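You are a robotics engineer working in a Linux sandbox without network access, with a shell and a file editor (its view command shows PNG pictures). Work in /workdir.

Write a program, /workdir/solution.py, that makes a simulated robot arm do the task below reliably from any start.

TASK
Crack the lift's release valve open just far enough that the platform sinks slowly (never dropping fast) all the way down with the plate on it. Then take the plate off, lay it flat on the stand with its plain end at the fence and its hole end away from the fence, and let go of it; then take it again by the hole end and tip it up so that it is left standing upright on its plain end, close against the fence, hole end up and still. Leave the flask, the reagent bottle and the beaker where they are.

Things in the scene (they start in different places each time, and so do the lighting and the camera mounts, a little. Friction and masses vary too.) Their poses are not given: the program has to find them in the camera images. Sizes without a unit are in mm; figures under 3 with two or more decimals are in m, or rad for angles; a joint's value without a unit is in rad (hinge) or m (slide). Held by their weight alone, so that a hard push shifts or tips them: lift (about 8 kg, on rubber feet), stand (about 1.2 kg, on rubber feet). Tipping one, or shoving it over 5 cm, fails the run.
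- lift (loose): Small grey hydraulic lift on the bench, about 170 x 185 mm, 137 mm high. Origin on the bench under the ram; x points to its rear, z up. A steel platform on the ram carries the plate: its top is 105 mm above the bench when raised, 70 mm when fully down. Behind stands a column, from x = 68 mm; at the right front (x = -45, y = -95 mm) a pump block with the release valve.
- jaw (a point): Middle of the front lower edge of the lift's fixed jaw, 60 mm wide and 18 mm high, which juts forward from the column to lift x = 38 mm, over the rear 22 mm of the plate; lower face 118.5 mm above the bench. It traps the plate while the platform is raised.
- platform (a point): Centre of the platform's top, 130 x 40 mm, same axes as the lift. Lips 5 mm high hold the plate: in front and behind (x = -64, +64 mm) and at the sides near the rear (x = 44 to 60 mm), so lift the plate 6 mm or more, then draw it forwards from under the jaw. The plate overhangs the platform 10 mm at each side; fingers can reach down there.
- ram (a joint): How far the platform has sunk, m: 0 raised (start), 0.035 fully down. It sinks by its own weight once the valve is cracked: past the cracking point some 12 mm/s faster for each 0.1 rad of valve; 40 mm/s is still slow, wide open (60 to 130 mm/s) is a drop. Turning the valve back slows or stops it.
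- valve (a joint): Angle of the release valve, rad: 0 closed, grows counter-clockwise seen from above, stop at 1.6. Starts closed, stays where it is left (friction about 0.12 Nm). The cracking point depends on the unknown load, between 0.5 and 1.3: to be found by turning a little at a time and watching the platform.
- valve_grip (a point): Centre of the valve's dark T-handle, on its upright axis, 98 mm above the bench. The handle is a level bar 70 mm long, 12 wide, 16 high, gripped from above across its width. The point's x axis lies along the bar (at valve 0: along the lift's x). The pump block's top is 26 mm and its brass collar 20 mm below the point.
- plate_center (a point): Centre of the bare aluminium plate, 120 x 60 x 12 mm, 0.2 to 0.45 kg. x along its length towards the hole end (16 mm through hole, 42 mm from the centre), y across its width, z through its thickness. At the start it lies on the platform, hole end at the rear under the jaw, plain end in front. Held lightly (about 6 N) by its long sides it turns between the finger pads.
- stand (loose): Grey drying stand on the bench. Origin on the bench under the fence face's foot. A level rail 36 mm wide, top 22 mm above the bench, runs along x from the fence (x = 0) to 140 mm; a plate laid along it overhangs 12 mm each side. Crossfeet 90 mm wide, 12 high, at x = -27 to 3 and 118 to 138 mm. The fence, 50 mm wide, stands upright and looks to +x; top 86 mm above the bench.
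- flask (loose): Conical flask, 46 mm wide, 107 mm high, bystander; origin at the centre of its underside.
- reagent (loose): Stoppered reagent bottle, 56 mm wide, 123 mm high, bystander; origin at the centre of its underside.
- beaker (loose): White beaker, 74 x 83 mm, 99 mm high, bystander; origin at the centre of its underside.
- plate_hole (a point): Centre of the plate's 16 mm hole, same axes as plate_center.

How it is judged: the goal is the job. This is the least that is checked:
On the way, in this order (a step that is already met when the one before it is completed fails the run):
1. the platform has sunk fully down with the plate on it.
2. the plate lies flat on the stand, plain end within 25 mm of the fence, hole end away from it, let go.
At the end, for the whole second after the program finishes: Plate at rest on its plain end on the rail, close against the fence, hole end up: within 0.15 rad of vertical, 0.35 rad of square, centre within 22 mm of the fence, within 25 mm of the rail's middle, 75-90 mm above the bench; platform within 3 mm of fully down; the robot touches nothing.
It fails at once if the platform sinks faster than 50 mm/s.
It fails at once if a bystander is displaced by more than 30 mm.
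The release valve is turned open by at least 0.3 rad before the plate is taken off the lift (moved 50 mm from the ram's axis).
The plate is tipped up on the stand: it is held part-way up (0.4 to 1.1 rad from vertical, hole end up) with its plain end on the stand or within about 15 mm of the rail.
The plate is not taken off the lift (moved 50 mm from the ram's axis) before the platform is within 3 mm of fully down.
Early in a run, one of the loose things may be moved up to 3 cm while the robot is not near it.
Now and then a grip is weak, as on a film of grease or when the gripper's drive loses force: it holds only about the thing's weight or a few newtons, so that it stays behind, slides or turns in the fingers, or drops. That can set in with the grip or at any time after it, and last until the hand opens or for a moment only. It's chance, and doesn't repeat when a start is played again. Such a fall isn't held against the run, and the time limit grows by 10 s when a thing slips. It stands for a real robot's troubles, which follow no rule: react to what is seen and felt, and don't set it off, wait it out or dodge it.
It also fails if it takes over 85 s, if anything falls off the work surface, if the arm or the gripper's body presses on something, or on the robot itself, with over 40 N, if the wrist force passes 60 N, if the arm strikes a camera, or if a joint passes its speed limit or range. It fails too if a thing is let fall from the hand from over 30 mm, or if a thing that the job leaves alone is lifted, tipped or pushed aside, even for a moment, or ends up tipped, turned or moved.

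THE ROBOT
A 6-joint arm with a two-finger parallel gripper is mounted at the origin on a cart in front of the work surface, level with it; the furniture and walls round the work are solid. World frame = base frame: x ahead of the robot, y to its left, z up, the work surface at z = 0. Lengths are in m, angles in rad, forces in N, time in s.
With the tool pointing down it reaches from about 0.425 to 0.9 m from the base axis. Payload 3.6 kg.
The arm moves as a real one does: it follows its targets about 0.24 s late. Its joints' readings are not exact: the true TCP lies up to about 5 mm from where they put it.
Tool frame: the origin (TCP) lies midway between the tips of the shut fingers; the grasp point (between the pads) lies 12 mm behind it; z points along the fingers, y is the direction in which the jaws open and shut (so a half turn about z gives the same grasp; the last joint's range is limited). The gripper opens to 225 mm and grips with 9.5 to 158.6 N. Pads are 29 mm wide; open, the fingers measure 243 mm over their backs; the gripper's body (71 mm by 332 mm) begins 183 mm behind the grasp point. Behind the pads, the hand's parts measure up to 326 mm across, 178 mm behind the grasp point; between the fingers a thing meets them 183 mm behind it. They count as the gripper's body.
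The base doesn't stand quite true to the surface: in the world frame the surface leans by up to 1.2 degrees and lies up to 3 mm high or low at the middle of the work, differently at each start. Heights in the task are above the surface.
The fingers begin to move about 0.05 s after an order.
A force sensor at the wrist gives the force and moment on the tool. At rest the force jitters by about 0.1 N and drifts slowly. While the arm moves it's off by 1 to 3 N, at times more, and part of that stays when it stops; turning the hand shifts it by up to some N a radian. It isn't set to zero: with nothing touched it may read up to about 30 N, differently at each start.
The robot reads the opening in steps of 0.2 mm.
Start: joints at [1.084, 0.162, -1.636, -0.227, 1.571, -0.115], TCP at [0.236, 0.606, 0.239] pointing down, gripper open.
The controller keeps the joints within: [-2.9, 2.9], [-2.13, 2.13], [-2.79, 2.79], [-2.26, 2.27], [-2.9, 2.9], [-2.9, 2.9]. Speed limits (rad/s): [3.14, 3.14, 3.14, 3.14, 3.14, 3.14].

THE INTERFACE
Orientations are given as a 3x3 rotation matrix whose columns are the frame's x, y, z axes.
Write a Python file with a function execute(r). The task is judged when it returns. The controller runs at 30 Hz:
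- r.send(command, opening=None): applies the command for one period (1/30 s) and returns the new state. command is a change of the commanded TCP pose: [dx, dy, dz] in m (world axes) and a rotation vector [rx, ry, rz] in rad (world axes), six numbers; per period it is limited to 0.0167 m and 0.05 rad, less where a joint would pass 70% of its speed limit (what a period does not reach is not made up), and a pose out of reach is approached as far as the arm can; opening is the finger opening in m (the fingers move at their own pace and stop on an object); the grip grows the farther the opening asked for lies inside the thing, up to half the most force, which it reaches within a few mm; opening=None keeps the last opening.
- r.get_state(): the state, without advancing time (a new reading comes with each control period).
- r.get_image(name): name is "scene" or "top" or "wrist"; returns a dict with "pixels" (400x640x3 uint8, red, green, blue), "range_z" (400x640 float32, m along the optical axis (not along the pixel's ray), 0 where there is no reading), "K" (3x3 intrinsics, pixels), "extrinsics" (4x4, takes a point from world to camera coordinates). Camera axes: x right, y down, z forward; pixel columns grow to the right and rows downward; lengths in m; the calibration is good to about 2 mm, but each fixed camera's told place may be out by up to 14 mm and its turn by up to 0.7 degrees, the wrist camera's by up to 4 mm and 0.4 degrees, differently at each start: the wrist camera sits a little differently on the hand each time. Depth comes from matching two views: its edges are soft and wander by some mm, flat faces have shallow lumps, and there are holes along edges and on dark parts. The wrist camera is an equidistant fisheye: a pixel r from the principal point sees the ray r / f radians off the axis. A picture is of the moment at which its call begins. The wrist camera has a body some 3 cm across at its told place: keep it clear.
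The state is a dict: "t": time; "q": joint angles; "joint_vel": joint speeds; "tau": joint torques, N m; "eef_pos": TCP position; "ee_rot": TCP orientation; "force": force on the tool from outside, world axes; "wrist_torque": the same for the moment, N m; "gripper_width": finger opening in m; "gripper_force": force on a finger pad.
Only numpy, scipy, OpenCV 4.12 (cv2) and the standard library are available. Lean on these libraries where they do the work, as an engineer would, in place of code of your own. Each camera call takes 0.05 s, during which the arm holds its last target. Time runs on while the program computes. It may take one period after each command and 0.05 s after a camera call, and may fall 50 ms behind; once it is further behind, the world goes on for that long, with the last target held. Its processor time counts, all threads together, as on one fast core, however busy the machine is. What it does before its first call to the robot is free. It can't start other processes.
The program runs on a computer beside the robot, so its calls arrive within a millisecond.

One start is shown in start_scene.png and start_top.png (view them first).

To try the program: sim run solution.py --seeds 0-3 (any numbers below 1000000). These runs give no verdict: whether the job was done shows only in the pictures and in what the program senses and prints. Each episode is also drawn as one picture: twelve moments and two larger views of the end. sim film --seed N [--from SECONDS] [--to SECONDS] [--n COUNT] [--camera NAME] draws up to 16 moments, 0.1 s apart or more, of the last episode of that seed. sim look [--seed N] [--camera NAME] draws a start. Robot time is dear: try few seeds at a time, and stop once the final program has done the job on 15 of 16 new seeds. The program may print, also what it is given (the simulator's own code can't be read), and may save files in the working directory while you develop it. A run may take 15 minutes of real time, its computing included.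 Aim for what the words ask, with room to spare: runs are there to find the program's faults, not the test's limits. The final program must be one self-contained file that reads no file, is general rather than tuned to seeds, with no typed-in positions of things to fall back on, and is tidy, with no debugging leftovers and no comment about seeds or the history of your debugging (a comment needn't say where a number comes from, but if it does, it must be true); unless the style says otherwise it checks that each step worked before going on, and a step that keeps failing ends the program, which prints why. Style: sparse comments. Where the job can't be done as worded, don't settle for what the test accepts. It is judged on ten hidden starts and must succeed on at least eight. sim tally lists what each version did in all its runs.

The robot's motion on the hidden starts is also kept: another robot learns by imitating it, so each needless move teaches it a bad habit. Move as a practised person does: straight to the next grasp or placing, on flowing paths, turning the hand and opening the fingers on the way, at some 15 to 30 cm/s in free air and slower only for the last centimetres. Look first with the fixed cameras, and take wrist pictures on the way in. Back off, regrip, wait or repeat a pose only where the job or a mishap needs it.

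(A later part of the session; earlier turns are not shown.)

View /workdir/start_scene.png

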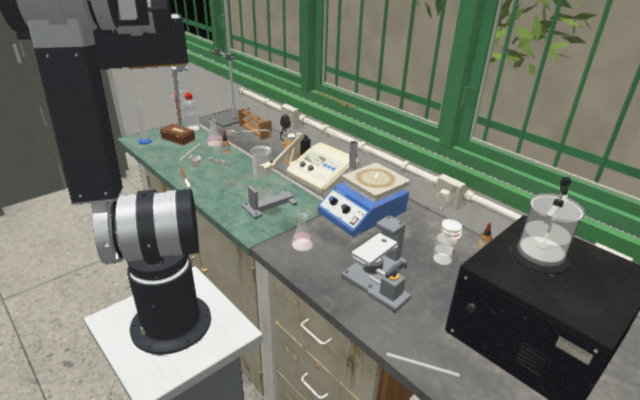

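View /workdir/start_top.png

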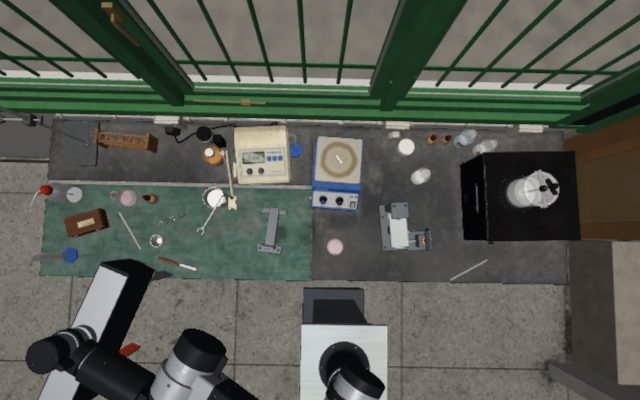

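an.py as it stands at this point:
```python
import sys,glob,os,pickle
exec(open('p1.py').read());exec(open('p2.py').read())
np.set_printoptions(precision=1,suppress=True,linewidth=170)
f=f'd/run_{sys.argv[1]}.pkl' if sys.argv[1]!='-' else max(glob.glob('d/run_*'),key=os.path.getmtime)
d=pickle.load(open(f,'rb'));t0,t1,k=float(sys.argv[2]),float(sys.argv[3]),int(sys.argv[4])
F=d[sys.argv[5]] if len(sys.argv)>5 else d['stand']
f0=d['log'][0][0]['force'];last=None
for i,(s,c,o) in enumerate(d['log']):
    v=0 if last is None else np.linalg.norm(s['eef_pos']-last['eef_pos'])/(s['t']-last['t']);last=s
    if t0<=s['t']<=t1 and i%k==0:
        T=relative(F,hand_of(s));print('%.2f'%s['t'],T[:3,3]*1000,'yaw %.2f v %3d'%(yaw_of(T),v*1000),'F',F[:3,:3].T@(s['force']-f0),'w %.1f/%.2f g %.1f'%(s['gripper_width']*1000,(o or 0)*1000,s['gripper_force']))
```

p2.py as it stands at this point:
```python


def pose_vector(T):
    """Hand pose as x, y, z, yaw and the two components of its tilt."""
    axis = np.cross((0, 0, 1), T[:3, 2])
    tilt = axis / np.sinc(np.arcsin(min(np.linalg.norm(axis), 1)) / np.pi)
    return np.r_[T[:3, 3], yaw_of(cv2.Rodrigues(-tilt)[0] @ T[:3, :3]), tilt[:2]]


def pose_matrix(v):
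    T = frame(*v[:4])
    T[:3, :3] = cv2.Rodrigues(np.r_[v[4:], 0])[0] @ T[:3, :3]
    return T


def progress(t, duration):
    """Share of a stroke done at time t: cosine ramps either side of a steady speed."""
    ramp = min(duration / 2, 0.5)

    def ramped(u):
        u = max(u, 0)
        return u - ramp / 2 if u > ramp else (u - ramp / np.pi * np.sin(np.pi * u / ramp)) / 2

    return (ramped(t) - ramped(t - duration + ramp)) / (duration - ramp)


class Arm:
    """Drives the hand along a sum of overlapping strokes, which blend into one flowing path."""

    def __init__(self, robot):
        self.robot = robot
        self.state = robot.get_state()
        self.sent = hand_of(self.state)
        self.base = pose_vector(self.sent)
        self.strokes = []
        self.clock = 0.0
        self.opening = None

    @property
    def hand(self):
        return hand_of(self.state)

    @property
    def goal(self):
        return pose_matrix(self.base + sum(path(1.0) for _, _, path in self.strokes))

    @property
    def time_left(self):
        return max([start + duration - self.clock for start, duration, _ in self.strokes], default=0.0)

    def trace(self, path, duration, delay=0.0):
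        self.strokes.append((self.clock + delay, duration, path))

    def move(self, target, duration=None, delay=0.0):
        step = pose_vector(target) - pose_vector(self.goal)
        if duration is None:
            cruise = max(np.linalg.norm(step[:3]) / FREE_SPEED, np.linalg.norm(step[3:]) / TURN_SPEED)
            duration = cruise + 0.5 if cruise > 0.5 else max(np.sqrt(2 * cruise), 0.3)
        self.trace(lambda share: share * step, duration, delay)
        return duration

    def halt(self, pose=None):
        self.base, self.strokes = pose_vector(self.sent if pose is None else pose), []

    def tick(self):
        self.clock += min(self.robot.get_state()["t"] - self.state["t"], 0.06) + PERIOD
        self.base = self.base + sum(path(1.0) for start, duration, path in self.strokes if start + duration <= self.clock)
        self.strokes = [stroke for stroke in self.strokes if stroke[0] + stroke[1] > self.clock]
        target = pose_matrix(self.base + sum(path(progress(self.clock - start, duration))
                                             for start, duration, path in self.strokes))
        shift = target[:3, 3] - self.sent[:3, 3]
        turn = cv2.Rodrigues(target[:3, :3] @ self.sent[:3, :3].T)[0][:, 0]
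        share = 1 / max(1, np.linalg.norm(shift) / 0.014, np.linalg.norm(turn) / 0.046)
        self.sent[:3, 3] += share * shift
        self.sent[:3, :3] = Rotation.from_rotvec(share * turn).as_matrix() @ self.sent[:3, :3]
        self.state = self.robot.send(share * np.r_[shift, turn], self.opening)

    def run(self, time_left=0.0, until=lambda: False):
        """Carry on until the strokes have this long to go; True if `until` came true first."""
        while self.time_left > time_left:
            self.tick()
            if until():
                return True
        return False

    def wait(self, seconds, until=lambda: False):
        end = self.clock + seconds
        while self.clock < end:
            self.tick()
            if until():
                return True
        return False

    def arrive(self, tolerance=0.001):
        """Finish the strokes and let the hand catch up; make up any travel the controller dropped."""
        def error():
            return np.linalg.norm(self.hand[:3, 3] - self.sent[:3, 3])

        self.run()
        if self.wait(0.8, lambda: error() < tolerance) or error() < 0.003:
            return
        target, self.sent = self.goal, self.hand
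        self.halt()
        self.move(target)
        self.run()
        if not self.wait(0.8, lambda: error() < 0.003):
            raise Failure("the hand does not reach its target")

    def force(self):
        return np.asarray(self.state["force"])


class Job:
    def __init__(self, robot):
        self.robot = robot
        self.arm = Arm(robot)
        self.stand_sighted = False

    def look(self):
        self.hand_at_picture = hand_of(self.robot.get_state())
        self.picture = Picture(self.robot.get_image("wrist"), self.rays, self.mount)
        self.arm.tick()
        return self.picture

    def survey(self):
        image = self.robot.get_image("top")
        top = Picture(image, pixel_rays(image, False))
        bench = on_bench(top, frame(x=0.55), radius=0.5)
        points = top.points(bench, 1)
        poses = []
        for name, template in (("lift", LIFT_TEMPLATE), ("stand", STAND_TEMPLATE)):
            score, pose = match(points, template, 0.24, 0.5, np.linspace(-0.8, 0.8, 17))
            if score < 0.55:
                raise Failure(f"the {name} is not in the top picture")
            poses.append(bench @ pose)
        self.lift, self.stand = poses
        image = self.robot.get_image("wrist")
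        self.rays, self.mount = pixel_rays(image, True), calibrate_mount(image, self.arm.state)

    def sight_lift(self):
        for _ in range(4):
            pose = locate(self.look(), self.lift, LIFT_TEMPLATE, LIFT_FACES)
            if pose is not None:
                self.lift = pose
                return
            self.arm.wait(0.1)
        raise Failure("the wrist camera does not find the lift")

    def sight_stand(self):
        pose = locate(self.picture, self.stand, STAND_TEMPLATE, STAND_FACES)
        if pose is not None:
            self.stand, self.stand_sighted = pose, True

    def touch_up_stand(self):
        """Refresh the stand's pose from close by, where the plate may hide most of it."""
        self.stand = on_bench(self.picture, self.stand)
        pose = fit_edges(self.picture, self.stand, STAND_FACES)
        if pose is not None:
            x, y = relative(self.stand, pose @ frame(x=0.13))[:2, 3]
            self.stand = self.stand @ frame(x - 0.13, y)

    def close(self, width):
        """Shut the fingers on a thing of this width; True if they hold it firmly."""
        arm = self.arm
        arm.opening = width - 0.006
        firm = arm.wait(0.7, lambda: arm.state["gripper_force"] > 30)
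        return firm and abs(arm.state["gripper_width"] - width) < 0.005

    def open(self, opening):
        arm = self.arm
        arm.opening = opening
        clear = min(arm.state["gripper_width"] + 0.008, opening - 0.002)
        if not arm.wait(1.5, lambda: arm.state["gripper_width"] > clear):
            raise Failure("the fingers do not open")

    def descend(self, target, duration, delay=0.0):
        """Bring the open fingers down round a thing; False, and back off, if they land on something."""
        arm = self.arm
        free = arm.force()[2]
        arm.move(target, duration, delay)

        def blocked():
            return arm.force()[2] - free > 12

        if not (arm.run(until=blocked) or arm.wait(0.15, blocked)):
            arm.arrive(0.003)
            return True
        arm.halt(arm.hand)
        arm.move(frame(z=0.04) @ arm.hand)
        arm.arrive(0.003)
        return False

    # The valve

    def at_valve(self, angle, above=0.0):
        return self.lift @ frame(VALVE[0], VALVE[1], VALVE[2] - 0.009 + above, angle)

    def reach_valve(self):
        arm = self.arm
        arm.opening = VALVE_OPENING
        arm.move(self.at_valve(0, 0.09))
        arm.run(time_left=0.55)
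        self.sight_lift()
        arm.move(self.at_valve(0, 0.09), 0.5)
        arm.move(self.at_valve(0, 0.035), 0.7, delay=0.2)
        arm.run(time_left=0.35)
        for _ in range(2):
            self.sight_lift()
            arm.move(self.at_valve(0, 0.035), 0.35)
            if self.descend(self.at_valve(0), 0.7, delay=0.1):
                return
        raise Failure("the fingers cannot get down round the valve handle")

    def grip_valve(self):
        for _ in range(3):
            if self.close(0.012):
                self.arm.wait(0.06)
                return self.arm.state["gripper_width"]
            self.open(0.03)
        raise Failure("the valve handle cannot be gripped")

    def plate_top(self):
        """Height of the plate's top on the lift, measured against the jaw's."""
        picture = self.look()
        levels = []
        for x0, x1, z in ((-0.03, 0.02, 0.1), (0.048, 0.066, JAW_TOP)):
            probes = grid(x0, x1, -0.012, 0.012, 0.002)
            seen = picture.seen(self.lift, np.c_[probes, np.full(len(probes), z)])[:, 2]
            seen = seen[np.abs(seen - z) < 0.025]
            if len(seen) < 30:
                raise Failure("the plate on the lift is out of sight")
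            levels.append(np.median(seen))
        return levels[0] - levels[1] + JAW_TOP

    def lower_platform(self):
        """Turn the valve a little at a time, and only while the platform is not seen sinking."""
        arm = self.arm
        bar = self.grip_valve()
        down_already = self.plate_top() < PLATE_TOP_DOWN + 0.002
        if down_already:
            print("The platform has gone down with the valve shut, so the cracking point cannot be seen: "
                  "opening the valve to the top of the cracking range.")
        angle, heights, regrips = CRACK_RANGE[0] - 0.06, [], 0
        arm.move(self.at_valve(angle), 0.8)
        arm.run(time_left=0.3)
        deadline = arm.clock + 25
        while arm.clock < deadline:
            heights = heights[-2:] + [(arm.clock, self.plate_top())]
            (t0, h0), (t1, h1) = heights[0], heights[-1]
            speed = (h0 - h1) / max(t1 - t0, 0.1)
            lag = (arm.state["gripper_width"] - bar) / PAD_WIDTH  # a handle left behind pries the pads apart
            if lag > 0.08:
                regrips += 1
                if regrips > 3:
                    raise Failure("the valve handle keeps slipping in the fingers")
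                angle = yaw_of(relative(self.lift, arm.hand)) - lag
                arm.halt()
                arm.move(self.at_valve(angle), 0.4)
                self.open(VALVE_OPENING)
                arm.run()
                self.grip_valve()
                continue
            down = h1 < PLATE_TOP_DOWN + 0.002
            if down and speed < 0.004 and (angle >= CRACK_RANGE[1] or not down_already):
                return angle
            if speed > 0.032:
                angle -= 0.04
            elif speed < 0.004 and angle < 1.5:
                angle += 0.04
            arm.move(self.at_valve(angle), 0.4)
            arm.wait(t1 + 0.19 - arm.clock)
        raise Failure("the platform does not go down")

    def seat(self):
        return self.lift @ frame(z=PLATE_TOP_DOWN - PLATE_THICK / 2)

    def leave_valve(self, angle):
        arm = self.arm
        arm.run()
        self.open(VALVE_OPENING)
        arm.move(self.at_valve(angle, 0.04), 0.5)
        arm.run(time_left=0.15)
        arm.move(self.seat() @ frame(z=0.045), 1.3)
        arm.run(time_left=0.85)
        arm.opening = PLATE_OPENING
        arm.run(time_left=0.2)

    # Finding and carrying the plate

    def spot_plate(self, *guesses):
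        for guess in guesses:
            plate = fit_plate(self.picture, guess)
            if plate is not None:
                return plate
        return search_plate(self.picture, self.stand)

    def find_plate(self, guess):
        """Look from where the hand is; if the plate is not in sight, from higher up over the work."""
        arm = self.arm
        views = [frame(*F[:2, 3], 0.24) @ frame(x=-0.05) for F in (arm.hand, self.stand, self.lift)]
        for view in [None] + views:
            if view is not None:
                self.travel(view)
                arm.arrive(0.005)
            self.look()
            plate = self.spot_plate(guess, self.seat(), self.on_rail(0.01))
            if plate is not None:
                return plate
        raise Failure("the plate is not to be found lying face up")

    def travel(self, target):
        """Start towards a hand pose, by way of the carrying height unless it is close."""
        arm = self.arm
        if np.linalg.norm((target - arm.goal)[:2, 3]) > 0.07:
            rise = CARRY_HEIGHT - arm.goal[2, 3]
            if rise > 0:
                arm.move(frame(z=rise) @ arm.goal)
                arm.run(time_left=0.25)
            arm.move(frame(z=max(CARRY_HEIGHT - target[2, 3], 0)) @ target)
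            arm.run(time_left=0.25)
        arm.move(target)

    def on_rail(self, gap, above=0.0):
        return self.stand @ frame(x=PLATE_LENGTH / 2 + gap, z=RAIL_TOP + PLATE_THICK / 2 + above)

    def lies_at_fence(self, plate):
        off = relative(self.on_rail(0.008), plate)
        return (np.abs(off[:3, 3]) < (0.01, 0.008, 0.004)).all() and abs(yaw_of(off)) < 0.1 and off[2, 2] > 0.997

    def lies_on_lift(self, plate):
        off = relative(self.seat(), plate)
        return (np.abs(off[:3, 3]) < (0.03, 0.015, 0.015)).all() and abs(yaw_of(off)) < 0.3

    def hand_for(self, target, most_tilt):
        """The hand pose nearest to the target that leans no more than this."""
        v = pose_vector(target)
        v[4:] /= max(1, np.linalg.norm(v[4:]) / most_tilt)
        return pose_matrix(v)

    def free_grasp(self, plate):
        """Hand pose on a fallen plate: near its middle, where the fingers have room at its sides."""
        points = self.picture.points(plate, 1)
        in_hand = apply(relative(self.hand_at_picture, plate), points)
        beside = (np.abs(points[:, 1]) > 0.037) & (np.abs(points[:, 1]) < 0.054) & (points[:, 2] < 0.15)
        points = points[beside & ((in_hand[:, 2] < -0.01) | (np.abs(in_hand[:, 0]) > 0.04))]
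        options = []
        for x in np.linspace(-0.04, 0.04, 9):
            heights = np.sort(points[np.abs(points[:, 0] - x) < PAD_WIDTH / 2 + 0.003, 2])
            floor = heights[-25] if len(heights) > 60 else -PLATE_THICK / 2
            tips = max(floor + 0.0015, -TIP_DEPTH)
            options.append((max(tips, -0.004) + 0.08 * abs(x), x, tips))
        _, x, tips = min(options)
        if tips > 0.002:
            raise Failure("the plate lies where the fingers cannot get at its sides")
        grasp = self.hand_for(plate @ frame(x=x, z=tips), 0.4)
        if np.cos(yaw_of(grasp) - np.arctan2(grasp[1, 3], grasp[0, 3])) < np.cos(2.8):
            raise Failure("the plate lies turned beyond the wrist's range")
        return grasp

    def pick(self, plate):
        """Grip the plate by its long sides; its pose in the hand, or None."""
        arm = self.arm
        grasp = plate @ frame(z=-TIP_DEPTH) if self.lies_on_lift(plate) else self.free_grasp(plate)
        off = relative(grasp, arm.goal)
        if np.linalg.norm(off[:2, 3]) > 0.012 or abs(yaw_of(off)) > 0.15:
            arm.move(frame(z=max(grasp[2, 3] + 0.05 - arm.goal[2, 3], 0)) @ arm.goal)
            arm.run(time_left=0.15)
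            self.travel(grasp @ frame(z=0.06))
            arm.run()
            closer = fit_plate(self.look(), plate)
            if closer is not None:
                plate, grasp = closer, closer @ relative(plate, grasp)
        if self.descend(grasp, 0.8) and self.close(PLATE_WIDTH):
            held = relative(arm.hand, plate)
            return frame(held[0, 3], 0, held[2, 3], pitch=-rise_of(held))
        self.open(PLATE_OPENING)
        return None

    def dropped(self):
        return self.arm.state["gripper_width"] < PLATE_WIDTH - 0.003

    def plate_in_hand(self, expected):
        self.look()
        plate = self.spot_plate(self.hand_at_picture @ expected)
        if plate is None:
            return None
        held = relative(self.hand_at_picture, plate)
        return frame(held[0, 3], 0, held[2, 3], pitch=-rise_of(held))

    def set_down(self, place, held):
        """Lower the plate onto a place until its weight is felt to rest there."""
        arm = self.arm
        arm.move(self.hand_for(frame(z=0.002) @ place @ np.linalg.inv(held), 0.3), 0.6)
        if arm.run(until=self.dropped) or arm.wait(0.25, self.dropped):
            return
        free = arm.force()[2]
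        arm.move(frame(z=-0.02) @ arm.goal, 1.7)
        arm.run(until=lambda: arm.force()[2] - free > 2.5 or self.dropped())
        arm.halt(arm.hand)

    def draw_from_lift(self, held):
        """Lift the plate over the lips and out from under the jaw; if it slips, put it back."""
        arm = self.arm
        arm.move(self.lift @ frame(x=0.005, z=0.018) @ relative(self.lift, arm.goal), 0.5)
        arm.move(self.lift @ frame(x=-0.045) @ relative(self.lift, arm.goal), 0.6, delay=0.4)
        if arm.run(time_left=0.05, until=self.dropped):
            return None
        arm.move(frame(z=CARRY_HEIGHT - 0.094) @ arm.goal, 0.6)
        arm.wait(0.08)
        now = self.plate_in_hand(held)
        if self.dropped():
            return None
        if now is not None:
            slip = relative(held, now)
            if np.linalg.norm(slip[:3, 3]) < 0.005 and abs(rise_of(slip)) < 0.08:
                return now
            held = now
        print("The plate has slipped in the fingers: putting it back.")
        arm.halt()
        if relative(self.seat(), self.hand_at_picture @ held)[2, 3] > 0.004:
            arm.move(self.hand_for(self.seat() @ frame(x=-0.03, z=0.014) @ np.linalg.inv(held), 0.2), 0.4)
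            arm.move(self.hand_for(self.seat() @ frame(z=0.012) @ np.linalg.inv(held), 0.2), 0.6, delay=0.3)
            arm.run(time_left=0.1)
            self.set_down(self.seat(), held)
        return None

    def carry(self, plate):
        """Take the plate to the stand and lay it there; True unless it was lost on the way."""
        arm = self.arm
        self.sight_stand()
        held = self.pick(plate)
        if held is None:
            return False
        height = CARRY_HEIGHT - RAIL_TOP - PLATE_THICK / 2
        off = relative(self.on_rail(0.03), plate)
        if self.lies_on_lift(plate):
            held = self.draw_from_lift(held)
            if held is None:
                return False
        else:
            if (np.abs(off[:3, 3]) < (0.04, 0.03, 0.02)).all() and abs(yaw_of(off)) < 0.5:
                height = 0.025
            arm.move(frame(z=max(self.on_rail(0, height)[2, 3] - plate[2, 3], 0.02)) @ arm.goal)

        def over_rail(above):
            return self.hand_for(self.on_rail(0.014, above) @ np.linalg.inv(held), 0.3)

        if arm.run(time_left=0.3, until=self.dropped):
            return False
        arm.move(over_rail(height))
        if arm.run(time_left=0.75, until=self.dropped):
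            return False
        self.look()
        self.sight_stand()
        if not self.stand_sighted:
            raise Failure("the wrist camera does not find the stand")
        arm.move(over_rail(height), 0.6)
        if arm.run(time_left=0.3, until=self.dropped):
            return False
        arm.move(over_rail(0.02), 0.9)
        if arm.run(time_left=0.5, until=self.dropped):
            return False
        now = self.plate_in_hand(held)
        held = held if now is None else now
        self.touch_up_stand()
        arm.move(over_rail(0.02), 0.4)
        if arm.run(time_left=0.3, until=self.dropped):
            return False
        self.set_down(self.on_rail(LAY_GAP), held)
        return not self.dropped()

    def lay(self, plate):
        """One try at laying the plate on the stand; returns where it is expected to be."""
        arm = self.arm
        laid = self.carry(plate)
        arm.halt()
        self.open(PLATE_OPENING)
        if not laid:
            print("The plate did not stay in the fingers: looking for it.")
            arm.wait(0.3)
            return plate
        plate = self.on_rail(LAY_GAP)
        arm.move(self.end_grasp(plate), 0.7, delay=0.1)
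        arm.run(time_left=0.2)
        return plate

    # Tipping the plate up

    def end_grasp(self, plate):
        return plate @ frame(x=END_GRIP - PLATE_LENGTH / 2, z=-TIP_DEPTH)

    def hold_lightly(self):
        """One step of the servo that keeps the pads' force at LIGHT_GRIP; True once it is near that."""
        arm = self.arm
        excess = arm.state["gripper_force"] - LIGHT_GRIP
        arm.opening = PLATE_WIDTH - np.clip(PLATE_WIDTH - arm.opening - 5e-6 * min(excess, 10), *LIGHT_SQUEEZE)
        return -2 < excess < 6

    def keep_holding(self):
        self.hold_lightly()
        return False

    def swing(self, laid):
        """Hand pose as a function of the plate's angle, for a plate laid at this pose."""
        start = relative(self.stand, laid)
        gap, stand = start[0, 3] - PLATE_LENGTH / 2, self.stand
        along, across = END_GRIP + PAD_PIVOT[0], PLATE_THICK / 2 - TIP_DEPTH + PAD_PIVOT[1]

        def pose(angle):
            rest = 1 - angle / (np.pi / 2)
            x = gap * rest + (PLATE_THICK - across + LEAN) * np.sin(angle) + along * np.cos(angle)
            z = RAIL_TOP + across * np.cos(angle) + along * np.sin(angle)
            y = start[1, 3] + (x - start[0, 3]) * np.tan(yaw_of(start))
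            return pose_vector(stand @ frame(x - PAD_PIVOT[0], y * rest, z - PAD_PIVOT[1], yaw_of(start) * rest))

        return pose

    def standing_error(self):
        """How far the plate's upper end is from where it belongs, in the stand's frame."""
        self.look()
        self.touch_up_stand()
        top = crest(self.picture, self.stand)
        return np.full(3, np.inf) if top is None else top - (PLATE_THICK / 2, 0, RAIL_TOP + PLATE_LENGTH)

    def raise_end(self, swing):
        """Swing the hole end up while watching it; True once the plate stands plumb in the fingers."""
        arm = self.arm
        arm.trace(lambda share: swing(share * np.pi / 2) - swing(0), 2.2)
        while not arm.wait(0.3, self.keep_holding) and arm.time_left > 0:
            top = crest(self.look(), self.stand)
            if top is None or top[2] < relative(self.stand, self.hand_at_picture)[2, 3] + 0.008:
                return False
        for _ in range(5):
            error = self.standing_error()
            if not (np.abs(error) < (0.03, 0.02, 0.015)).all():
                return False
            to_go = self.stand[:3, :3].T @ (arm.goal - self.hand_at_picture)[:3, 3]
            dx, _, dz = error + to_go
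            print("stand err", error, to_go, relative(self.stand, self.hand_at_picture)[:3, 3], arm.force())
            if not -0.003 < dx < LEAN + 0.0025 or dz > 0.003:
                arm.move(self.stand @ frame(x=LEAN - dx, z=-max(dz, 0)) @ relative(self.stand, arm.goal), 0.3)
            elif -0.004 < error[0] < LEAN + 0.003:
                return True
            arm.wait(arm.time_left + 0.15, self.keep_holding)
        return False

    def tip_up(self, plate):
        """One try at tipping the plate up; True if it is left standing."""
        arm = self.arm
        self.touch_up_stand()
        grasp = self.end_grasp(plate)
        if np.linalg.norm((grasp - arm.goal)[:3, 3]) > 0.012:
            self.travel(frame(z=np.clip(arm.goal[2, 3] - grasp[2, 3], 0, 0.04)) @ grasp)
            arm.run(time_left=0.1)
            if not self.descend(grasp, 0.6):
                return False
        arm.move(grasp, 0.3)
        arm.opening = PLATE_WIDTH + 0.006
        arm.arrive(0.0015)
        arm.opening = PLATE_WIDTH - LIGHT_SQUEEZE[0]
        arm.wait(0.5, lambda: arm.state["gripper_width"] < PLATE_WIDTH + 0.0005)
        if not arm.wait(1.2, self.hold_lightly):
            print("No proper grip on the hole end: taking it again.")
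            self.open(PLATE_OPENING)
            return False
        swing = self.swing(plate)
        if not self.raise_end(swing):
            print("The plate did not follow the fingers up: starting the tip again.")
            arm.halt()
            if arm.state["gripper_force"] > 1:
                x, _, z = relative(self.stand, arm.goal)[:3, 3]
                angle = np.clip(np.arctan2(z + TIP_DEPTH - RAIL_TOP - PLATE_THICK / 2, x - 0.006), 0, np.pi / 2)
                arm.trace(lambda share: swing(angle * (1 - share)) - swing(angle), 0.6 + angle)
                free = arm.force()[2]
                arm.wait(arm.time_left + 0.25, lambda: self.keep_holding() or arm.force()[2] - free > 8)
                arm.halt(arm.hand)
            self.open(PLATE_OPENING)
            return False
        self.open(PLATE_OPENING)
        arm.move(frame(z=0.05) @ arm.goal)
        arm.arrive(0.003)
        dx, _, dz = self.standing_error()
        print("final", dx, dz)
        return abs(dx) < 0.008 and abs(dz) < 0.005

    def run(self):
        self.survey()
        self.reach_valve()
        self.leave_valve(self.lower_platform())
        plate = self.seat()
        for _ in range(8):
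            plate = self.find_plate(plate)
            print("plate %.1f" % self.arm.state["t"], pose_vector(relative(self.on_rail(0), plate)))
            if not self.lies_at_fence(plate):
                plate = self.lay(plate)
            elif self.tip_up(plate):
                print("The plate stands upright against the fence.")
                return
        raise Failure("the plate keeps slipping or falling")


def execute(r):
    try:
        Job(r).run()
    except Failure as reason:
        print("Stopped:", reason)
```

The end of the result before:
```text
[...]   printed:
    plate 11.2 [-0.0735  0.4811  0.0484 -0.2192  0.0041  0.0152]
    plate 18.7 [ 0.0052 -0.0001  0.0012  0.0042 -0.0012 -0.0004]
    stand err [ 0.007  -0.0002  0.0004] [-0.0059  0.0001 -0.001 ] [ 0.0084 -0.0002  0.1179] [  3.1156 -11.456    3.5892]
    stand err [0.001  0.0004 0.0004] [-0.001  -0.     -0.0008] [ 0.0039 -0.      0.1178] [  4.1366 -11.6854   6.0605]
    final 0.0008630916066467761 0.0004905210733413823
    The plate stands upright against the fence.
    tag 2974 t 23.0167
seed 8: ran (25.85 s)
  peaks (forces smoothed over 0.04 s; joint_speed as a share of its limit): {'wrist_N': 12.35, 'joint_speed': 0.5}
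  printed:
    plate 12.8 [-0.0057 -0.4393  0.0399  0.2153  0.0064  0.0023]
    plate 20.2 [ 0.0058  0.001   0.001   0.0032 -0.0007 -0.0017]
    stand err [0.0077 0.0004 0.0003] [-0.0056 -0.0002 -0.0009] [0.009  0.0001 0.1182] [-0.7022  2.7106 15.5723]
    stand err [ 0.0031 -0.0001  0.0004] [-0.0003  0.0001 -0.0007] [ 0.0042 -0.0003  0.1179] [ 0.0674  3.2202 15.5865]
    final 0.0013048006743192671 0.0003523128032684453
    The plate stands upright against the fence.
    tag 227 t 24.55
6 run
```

```bash
cd /workdir; sed -i 's/            elif -0.004 < error\[0\] < LEAN + 0.003:/            elif abs(to_go[0]) < 0.002:/' p2.py
cat > inj.py <<'E'

_plans=open('/workdir/plans.txt').read().split()
for _i,_p in enumerate(_plans):
    try: _os.mkdir(f'/workdir/d/lock{_i}');break
    except FileExistsError: pass
_ph,_t0,_dur,_op=_p.split(',');_t0=float(_t0);_dur=float(_dur);_op=float(_op)/1000
_st={'start':None,'done':False}
def _hook(name):
    f=getattr(Job,name)
    def g(self,*a):
        if _st['start'] is None:_st['start']=self.arm.state['t']+_t0;print('INJECT',_p,'at %.1f'%_st['start'])
        return f(self,*a)
    setattr(Job,name,g)
_hook(_ph)
_send=_R.send
def _s(s,c,o=None):
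    t=s.r.get_state()['t']
    if _st['start'] is not None and not _st['done'] and t>=_st['start']:
        if t>_st['start']+_dur or o>_op+.004:_st['done']=True
        elif s.r.get_state()['gripper_force']==0 and _op>.05 and t>_st['start']+.35:_st['done']=True
        else:o=_op
    return _send(s,c,o)
_R.send=_s
E
cat > inj.sh <<'E'
seeds=$1; shift; echo "$@" > plans.txt; rm -rf d/lock*; cat p1.py p2.py rec.py inj.py > devi.py; sim run devi.py --seeds $seeds | grep -v -E "cracking|stand err"
E
bash inj.sh 10-15 draw_from_lift,0,9,60.05 draw_from_lift,0.65,9,59.99 draw_from_lift,2.0,9,60.05 draw_from_lift,2.9,9,60.05 draw_from_lift,3.6,9,60.05 raise_end,1.2,9,60.1
```

```text
seed 10: ran (29.52 s, 0.07 s of it while the program computed)
  peaks (forces smoothed over 0.04 s; joint_speed as a share of its limit): {'wrist_N': 20.37, 'joint_speed': 0.5}
  printed:
    plate 12.9 [-0.0506 -0.4876  0.0502 -0.2444 -0.0021  0.0016]
    INJECT draw_from_lift,2.0,9,60.05 at 16.2
    The plate did not stay in the fingers: looking for it.
    plate 15.6 [-0.0704 -0.4566  0.0484 -0.2764 -0.0031 -0.0024]
    plate 23.8 [ 0.005   0.0008  0.0012 -0.0075  0.0058 -0.0015]
    final 0.0011247755549848078 0.0004505710601806767
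    The plate stands upright against the fence.
    tag 3584 t 28.15
seed 11: ran (39.27 s, 0.05 s of it while the program computed)
  peaks (forces smoothed over 0.04 s; joint_speed as a share of its limit): {'wrist_N': 33.98, 'joint_speed': 0.51}
  printed:
    plate 12.8 [ 0.0862 -0.4831  0.0486  0.0135  0.0079 -0.0068]
    INJECT draw_from_lift,2.9,9,60.05 at 17.1
    The plate did not stay in the fingers: looking for it.
    plate 18.1 [ 0.0531 -0.5281  0.0369 -0.0259  0.0008  0.0005]
    The plate did not stay in the fingers: looking for it.
    plate 23.6 [ 0.053  -0.5228  0.0383 -0.0388  0.0077 -0.0045]
    The plate did not stay in the fingers: looking for it.
    plate 25.9 [ 0.053  -0.5227  0.0382 -0.0299  0.0078 -0.0035]
    The plate did not stay in the fingers: looking for it.
    plate 28.2 [ 0.0535 -0.5227  0.0384 -0.0354 -0.0009 -0.005 ]
    The plate did not stay in the fingers: looking for it.
    plate 30.8 [ 0.0525 -0.5224  0.0384 -0.0275 -0.0062 -0.0059]
    The plate did not stay in the fingers: looking for it.
    plate 33.2 [ 0.0527 -0.5224  0.0383 -0.0255  0.0008 -0.0052]
    The plate did not stay in the fingers: looking for it.
    plate 35.6 [ 0.0527 -0.5224  0.0382 -0.0253  0.0036 -0.0034]
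    The plate did not stay in the fingers: looking for it.
    Stopped: the plate keeps slipping or falling
    tag 8302 t 37.9167
seed 12: ran (28.11 s, 0.16 s of it while the program computed)
  peaks (forces smoothed over 0.04 s; joint_speed as a share of its limit): {'wrist_N': 13.36, 'joint_speed': 0.48}
  printed:
    plate 11.2 [-0.1395  0.4321  0.049  -0.0325  0.0007  0.0113]
    INJECT draw_from_lift,0,9,60.05 at 12.6
    The plate did not stay in the fingers: looking for it.
    plate 14.0 [-0.1449  0.4266  0.0478  0.0109 -0.0033  0.001 ]
    plate 22.4 [ 0.0046  0.0004  0.0007 -0.0004 -0.0014 -0.001 ]
    final 0.0008795792758464812 -5.647075176237748e-05
    The plate stands upright against the fence.
    tag 4389 t 26.7167
seed 13: ran (28.33 s)
  peaks (forces smoothed over 0.04 s; joint_speed as a share of its limit): {'wrist_N': 10.86, 'joint_speed': 0.48}
  printed:
    plate 11.1 [-0.252   0.444   0.0382  0.1029 -0.0022  0.0114]
    INJECT draw_from_lift,0.65,9,59.99 at 13.1
    The plate has slipped in the fingers: putting it back.
    The plate did not stay in the fingers: looking for it.
    plate 14.2 [-0.2668  0.4428  0.041   0.1033 -0.0152  0.0592]
    plate 22.7 [ 0.0057  0.0002  0.0009 -0.0051 -0.0012  0.0017]
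    final 0.001696947082877159 0.0003228383064270146
    The plate stands upright against the fence.
    tag 2705 t 27.0333
seed 14: ran (33.32 s, 0.05 s of it while the program computed)
  peaks (forces smoothed over 0.04 s; joint_speed as a share of its limit): {'wrist_N': 9.79, 'joint_speed': 0.29}
  printed:
    plate 9.0 [-0.1158  0.473   0.0455  0.1422  0.0013 -0.0025]
    INJECT draw_from_lift,3.6,9,60.05 at 14.0
    The plate did not stay in the fingers: looking for it.
    plate 15.1 [ 0.0194  0.0114 -0.0107  0.0122  0.0019 -0.0041]
    The plate did not stay in the fingers: looking for it.
    plate 18.1 [ 0.0188  0.0155 -0.0111  0.0085  0.003   0.    ]
    The plate did not stay in the fingers: looking for it.
    plate 20.5 [ 0.0189  0.0161 -0.0115 -0.0013 -0.0049 -0.0007]
    The plate did not stay in the fingers: looking for it.
    plate 22.8 [ 0.0192  0.0158 -0.0116  0.0033 -0.007  -0.0033]
    The plate did not stay in the fingers: looking for it.
    plate 25.1 [ 0.0188  0.0168 -0.0116  0.0124 -0.0095 -0.0001]
    The plate did not stay in the fingers: looking for it.
    plate 27.4 [ 0.019   0.0157 -0.0115  0.0049 -0.0024  0.0007]
    The plate did not stay in the fingers: looking for it.
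    plate 29.7 [ 0.019   0.0166 -0.0116 -0.0008 -0.009  -0.0002]
    The plate did not stay in the fingers: looking for it.
    Stopped: the plate keeps slipping or falling
    tag 6862 t 31.9667
seed 15: ran (29.67 s)
  peaks (forces smoothed over 0.04 s; joint_speed as a share of its limit): {'wrist_N': 10.99, 'joint_speed': 0.5}
  printed:
    plate 12.8 [ 0.0252 -0.444   0.0426 -0.0907  0.0024 -0.0038]
    plate 20.1 [ 0.0052  0.001   0.001  -0.006  -0.0012 -0.0003]
    INJECT raise_end,1.2,9,60.1 at 21.9
    The plate did not follow the fingers up: starting the tip again.
    plate 22.5 [ 0.0056 -0.      0.0002  0.004   0.005  -0.0023]
    final 0.000995350122451782 0.0004561887979507573
    The plate stands upright against the fence.
    tag 2405 t 28.3667
seed 10 drawn, picture: /workdir/pics/film_29_10.png
seed 11 drawn, picture: /workdir/pics/film_29_11.png
seed 12 drawn, picture: /workdir/pics/film_29_12.png
seed 13 drawn, picture: /workdir/pics/film_29_13.png
seed 14 drawn, picture: /workdir/pics/film_29_14.png
seed 15 drawn, picture: /workdir/pics/film_29_15.png
6 run
```

View /workdir/pics/film_29_11.png

View /workdir/pics/film_29_14.png

```bash
cd /workdir; python3 an.py 8302 13.8 18.2 2 lift; echo; python3 an.py 3584 13.8 15.8 2 lift; echo;  python3 an.py 6862 1.5 8 8 lift
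```

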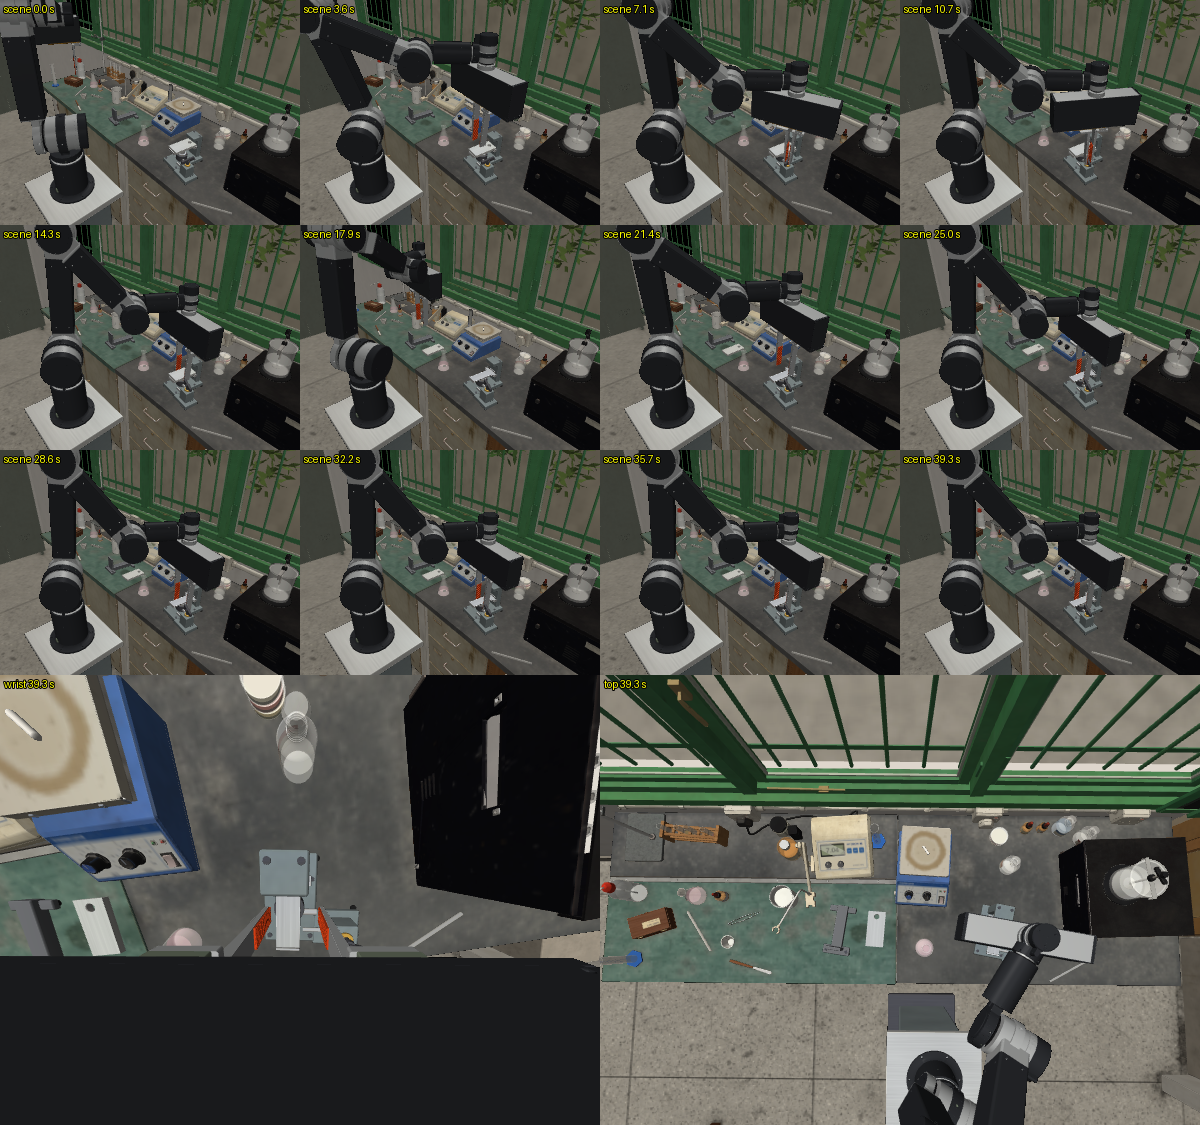

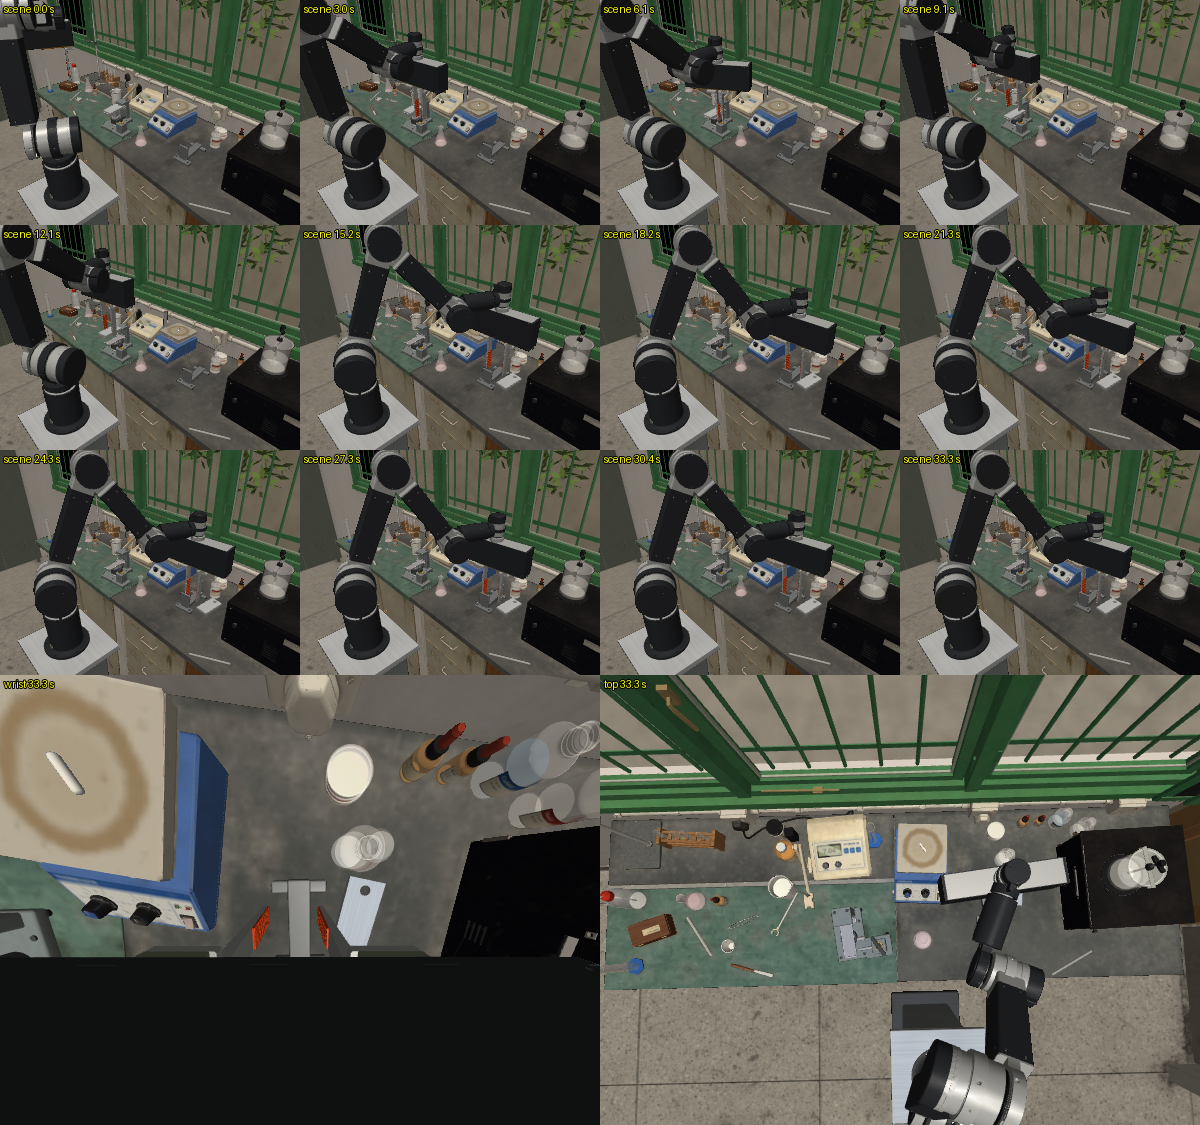

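```text
13.82 [-0.2 -0.6 68.5] yaw -0.00 v  27 F [-1.2  0.2 -0.2] w 82.0/82.00 g 0.0
13.88 [-0.5 -0.5 67.2] yaw -0.00 v  17 F [ 0.1  0.3 -0.5] w 82.0/82.00 g 0.0
13.95 [-0.7 -0.4 66.4] yaw -0.00 v  10 F [-0.   0.5 -0.4] w 81.5/54.00 g 0.0
14.02 [-0.9 -0.4 66. ] yaw -0.00 v   6 F [-0.1  0.7  0.2] w 75.6/54.00 g 0.0
14.08 [-1.  -0.3 65.6] yaw -0.00 v   4 F [-0.3  0.4  0.1] w 67.4/54.00 g 0.0
14.15 [-1.1 -0.3 65.5] yaw -0.00 v   2 F [0.1 1.1 1.3] w 59.5/54.00 g 80.7
14.22 [-1.  -0.2 65.5] yaw -0.00 v   1 F [-0.9 -0.7  2.3] w 59.5/54.00 g 79.3
14.28 [-0.9 -0.1 65.5] yaw -0.00 v   1 F [-0.6 -0.7  2.5] w 59.5/54.00 g 79.3
14.35 [-0.9 -0.1 65.5] yaw -0.00 v   1 F [-0.6 -0.7  2.3] w 59.5/54.00 g 79.3
14.42 [-0.9  0.  65.5] yaw -0.00 v   1 F [-0.6 -0.9  2.3] w 59.5/54.00 g 79.3
14.48 [-1.3  0.3 65.4] yaw -0.00 v  10 F [ 2.1 -1.5  8.5] w 59.5/54.00 g 79.3
14.55 [-2.9  1.1 65.7] yaw -0.00 v  29 F [ 0.5 -2.5 -2.3] w 59.5/54.00 g 79.3
14.62 [-3.1  1.1 68.2] yaw -0.00 v  46 F [-0.3 -1.  -3.7] w 59.5/54.00 g 79.3
14.68 [-1.9  1.1 71.9] yaw -0.00 v  62 F [-0.7  0.4 -2.1] w 59.5/54.00 g 79.3
14.75 [-0.3  0.7 75.7] yaw -0.00 v  58 F [ 0.3  0.8 -2.2] w 59.5/54.00 g 79.3
14.82 [-0.1  0.6 78.5] yaw -0.00 v  38 F [ 0.2  0.5 -2.7] w 59.5/54.00 g 79.3
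14.88 [ 0.   0.6 81.9] yaw -0.00 v  62 F [ 0.7  1.  -3.3] w 59.5/54.00 g 79.3
14.95 [-1.8  0.1 85.3] yaw -0.00 v  63 F [3.8 0.1 0.5] w 59.5/54.00 g 79.3
15.02 [-8.8  0.2 85.7] yaw -0.00 v 118 F [ 1.3  0.3 -1.7] w 59.5/54.00 g 79.3
15.08 [-17.6   0.2  85.1] yaw -0.00 v 131 F [-1.  -0.4 -2.6] w 59.5/54.00 g 79.3
15.15 [-25.5   0.2  84.6] yaw -0.00 v 113 F [-1.8  0.1 -1.9] w 59.5/54.00 g 79.3
15.22 [-31.5   0.   84.2] yaw -0.00 v  82 F [-2.5  0.2 -3.3] w 59.5/54.00 g 79.3
15.33 [-37.5  -0.2  84.1] yaw -0.00 v  36 F [-0.7  0.2 -3.4] w 59.5/54.00 g 79.3
15.40 [-39.7  -0.1  85.3] yaw -0.00 v  41 F [ 1.  -1.2 -1.8] w 59.5/54.00 g 79.3
15.47 [-44.1   1.2  87. ] yaw -0.00 v  80 F [-2.4 -0.1 -7.3] w 59.5/54.00 g 79.3
15.53 [-46.2   1.8  93.1] yaw -0.00 v 111 F [-0.9  0.2 -6.1] w 59.5/54.00 g 79.3
15.60 [-46.    1.7 102.8] yaw -0.00 v 154 F [-0.1  1.1 -2.5] w 59.5/54.00 g 79.3
15.67 [-45.6   1.5 113.4] yaw -0.00 v 157 F [-0.1  0.6 -1.1] w 59.5/54.00 g 79.3
15.73 [-45.5   1.8 122.8] yaw -0.00 v 134 F [ 0.6 -2.  -0. ] w 59.5/54.00 g 79.3
15.80 [-45.6   4.6 129.9] yaw 0.00 v 109 F [-0.  -2.7 -0.1] w 59.5/54.00 g 79.3
15.87 [-45.8  10.4 134.5] yaw 0.00 v 118 F [-0.6 -3.6 -1.4] w 59.5/54.00 g 79.3
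15.93 [-45.5  19.7 137.8] yaw -0.00 v 157 F [ 0.6 -2.1 -1.8] w 59.5/54.00 g 79.3
16.00 [-45.2  31.8 140.1] yaw -0.00 v 194 F [ 1.1 -1.5 -3.5] w 59.5/54.00 g 79.3
16.07 [-44.2  46.1 142.4] yaw -0.00 v 224 F [ 0.1 -1.  -1.8] w 59.5/54.00 g 79.3
16.13 [-43.   61.8 144.6] yaw -0.00 v 241 F [ 0.  -1.7 -2.6] w 59.5/54.00 g 79.3
16.20 [-42.3  78.7 146.2] yaw -0.00 v 259 F [-0.  -0.7 -0.5] w 59.5/54.00 g 79.3
16.27 [-42.9  96.6 146.4] yaw -0.00 v 270 F [ 1.  -2.  -3.5] w 59.5/54.00 g 79.3
16.33 [-43.8 114.9 146.4] yaw -0.00 v 275 F [ 0.9 -0.3 -1.9] w 59.5/54.00 g 79.3
16.40 [-44.9 133.4 146.4] yaw -0.00 v 278 F [ 0.7  1.1 -3.5] w 59.5/54.00 g 79.3
16.47 [-46.7 152.  146.4] yaw -0.00 v 280 F [-2.1  0.2 -2.3] w 59.5/54.00 g 79.3
16.53 [-49.6 170.6 145.5] yaw -0.00 v 284 F [ 0.1 -1.8 -0.5] w 59.5/54.00 g 79.3
16.60 [-53.1 189.  143.5] yaw -0.00 v 281 F [-1.4  0.  -3.4] w 59.5/54.00 g 79.3
16.67 [-55.4 207.3 142.6] yaw -0.00 v 275 F [-2.5  0.6 -2.7] w 59.5/54.00 g 79.3
16.73 [-57.1 225.5 142.1] yaw -0.01 v 275 F [-2.1 -0.6 -2.8] w 59.5/54.00 g 79.3
16.80 [-58.  243.9 142.1] yaw -0.01 v 275 F [-0.7 -0.7 -3.3] w 59.5/54.00 g 79.3
16.87 [-58.9 262.2 142.1] yaw -0.01 v 275 F [ 1.4  1.2 -1.8] w 59.5/54.00 g 79.3
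16.93 [-59.8 280.6 142.1] yaw -0.01 v 275 F [ 0.1  0.8 -2.3] w 59.5/54.00 g 79.3
17.05 [-61.4 312.1 142.1] yaw -0.01 v 256 F [-0.7  2.1 -2.8] w 59.5/54.00 g 79.3
17.12 [-62.3 327.7 142. ] yaw -0.01 v 234 F [-0.8 -2.2 -2.7] w 59.5/60.05 g 79.3
17.18 [-63.1 345.5 142. ] yaw -0.01 v 279 F [ 0.4 -3.2 -3.2] w 60.0/60.05 g 0.8
17.25 [-63.6 365.5 142.3] yaw -0.01 v 304 F [-0.6 -1.5  0.2] w 60.0/60.05 g 0.0
17.32 [-64.3 386.2 142.6] yaw -0.01 v 312 F [-0.4  0.2  0.5] w 60.0/60.05 g 0.0
17.38 [-65.2 407.4 142.8] yaw -0.00 v 319 F [-1.3 -0.  -0.3] w 60.0/60.05 g 0.0
17.45 [-65.9 428.7 143.1] yaw 0.01 v 318 F [-0.8 -0.6  0.8] w 60.0/54.00 g 0.0
17.52 [-66.5 449.  143.6] yaw 0.01 v 298 F [0.8 2.3 0. ] w 57.2/54.00 g 0.0
17.58 [-67.2 466.9 143.8] yaw 0.02 v 256 F [0.7 3.4 1.7] w 54.9/82.00 g 0.0
17.65 [-68.5 480.7 142.9] yaw 0.03 v 192 F [0.  1.9 0.1] w 57.5/82.00 g 0.0
17.72 [-69.2 490.8 141.5] yaw 0.03 v 139 F [-0.   1.2 -0.5] w 64.9/82.00 g 0.0
17.78 [-69.1 497.7 140.8] yaw 0.04 v  93 F [0.7 1.5 0.5] w 73.6/82.00 g 0.0
17.85 [-68.9 502.1 140.3] yaw 0.04 v  58 F [-0.6  0.6  0.2] w 79.8/82.00 g 0.0
17.92 [-68.7 504.7 139.9] yaw 0.04 v  35 F [-0.9  0.5  0.6] w 81.5/82.00 g 0.0
17.98 [-68.6 506.4 139.6] yaw 0.04 v  21 F [-0.1 -0.  -0.2] w 81.8/82.00 g 0.0
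18.10 [-68.5 507.8 139.3] yaw 0.04 v  11 F [-0.4 -0.2 -0.2] w 82.0/82.00 g 0.0
18.17 [-68.4 508.2 139.3] yaw 0.04 v   5 F [-0.3 -0.3 -0.1] w 82.0/82.00 g 0.0

13.82 [ 0.2 -1.5 71. ] yaw -0.01 v  53 F [ 0.1 -0.8 -0.9] w 82.0/82.00 g 0.0
13.88 [-0.  -0.9 68.6] yaw -0.01 v  33 F [ 0.2  0.3 -0.8] w 82.0/82.00 g 0.0
13.95 [-0.2 -0.6 67.1] yaw -0.01 v  19 F [-0.1  0.4 -0.4] w 82.0/82.00 g 0.0
14.02 [-0.2 -0.4 66.2] yaw -0.01 v  11 F [ 0.1  0.4 -0.4] w 81.5/54.00 g 0.0
14.08 [-0.3 -0.2 65.7] yaw -0.01 v   7 F [ 0.1  0.2 -0. ] w 75.6/54.00 g 0.0
14.15 [-0.4 -0.1 65.4] yaw -0.01 v   4 F [0.3 0.4 0. ] w 67.4/54.00 g 0.0
14.22 [-0.4 -0.  65.2] yaw -0.01 v   2 F [-0.1  0.3  1.9] w 59.5/54.00 g 82.4
14.28 [-0.3 -0.1 65.2] yaw -0.01 v   0 F [-0.9  0.7  3.2] w 59.5/54.00 g 79.3
14.35 [-0.3 -0.1 65.2] yaw -0.01 v   0 F [-0.9  0.7  3.4] w 59.5/54.00 g 79.3
14.42 [-0.3 -0.1 65.2] yaw -0.01 v   0 F [ 0.7 -0.2  1.9] w 59.7/54.00 g 58.8
14.48 [-0.3 -0.  65.2] yaw -0.01 v   0 F [-0.1 -0.4  0.8] w 60.0/54.00 g 10.5
14.55 [-1.2  0.6 64.5] yaw -0.01 v  36 F [-0.2 -0.6 -0.3] w 60.0/54.00 g 8.8
14.62 [-2.9  1.6 64.4] yaw -0.01 v  24 F [-0.5  0.5 -4.4] w 60.0/54.00 g 8.7
14.68 [-1.9  1.7 67.8] yaw -0.01 v  64 F [-0.2  1.3 -2. ] w 60.0/54.00 g 8.7
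14.75 [ 0.1  1.2 72.3] yaw -0.01 v  75 F [-0.1  0.8 -0.4] w 60.0/54.00 g 8.7
14.82 [ 1.5  0.8 76.1] yaw -0.01 v  55 F [ 0.8  1.3 -1.2] w 60.0/54.00 g 8.7
14.88 [ 1.5  0.8 78.8] yaw -0.01 v  36 F [-0.3 -0.1 -2.4] w 59.8/54.00 g 8.7
14.95 [ 1.8  0.7 82.5] yaw -0.01 v  66 F [3.6 0.9 0.4] w 57.8/54.00 g 0.0
15.02 [-0.8  0.7 85.3] yaw -0.01 v  70 F [2.8 0.1 1.5] w 54.9/82.00 g 0.0
15.08 [-8.3  1.  85.2] yaw -0.01 v 121 F [ 0.2 -0.7  1.8] w 57.7/82.00 g 0.0
15.15 [-15.7   1.3  84.3] yaw -0.01 v 105 F [-0.3 -0.6  0.2] w 65.1/82.00 g 0.0
15.22 [-21.    1.4  83.5] yaw -0.01 v  71 F [-1.9  0.4  0.1] w 73.6/82.00 g 0.0
15.28 [-24.3   1.4  82.9] yaw -0.01 v  45 F [-0.7  0.4 -0.4] w 79.8/82.00 g 0.0
15.35 [-26.3   1.3  82.5] yaw -0.01 v  27 F [-0.4  0.1 -0.1] w 81.5/82.00 g 0.0
15.42 [-27.4   1.2  82.3] yaw -0.01 v  10 F [ 0.   0.4 -0.1] w 81.8/82.00 g 0.0
15.48 [-27.5   0.9  82.5] yaw -0.01 v   5 F [ 0.2  0.1 -0.1] w 82.0/82.00 g 0.0
15.60 [-27.7   0.6  82.6] yaw -0.01 v   1 F [ 0.3 -0.  -0. ] w 82.0/82.00 g 0.0
15.67 [-27.7   0.5  82.6] yaw -0.01 v   1 F [ 0.3 -0.  -0.1] w 82.0/82.00 g 0.0
15.73 [-27.7   0.5  82.7] yaw -0.01 v   3 F [ 0.2 -0.  -0.2] w 82.0/82.00 g 0.0
15.80 [-27.4   0.3  83.6] yaw -0.01 v  19 F [ 0.6 -0.1 -1.5] w 82.0/82.00 g 0.0

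1.78 [-69.2  15.8 198.2] yaw 0.28 v 239 F [0.7 2.5 0.5] w 44.0/44.00 g 0.0
2.05 [-50.  -52.6 187.3] yaw 0.11 v 243 F [0.4 0.6 0.8] w 44.0/44.00 g 0.0
2.37 [-44.3 -92.7 166.7] yaw 0.01 v 106 F [-0.5 -0.9  0.9] w 44.0/44.00 g 0.0
2.63 [-44.3 -96.5 136.7] yaw 0.00 v  83 F [ 0.   0.1 -1.4] w 44.0/44.00 g 0.0
2.90 [-44.  -95.5 117.6] yaw -0.00 v  84 F [-0.1  0.4 -0.1] w 44.0/44.00 g 0.0
3.17 [-44.3 -95.4  96.9] yaw -0.00 v  57 F [ 0.5  0.6 -0.9] w 44.0/44.00 g 0.0
3.43 [-44.6 -95.1  90.5] yaw -0.00 v   7 F [0.  0.8 0. ] w 43.6/6.00 g 0.0
3.70 [-44.6 -95.5  89.7] yaw -0.00 v  11 F [ -0.4 -10.9   2.6] w 12.6/6.00 g 81.0
4.02 [-44.6 -95.5  89.7] yaw -0.00 v   0 F [-1.4 -9.   3. ] w 12.4/6.00 g 79.3
4.28 [-44.6 -95.4  89.7] yaw 0.05 v   0 F [-1.6 -7.8  2.7] w 12.4/6.00 g 79.3
4.60 [-44.6 -95.3  89.7] yaw 0.31 v   0 F [-1.1 -2.6  2.9] w 12.4/6.00 g 79.3
4.97 [-44.7 -95.3  89.7] yaw 0.45 v   0 F [-2.3 -1.3  2.3] w 12.4/6.00 g 79.3
5.33 [-44.7 -95.2  89.7] yaw 0.48 v   0 F [-2.1 -3.3  2.7] w 12.4/6.00 g 79.3
5.65 [-44.6 -95.2  89.6] yaw 0.48 v   0 F [-3.7 -4.8  5.9] w 12.4/6.00 g 79.3
6.02 [-44.6 -95.2  89.6] yaw 0.48 v   0 F [-3.7 -5.   6. ] w 12.4/6.00 g 79.3
6.33 [-44.6 -95.2  89.6] yaw 0.48 v   0 F [-3.6 -4.8  6.1] w 12.4/6.00 g 79.3
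6.70 [-44.6 -95.2  89.6] yaw 0.48 v   0 F [-3.6 -4.9  6.2] w 12.4/6.00 g 79.3
7.07 [-44.6 -95.2  89.6] yaw 0.48 v   0 F [-3.8 -5.   6. ] w 12.4/6.00 g 79.3
7.33 [-44.7 -95.2  89.6] yaw 0.48 v   0 F [-4.4 -4.1  6. ] w 13.0/44.00 g 19.4
7.60 [-44.8 -93.9  89.6] yaw 0.48 v   0 F [-0.3  0.3 -0.5] w 41.9/44.00 g 0.0
7.87 [-49.  -94.4  99.4] yaw 0.48 v 111 F [-0.5  1.1 -0.4] w 44.0/44.00 g 0.0
```

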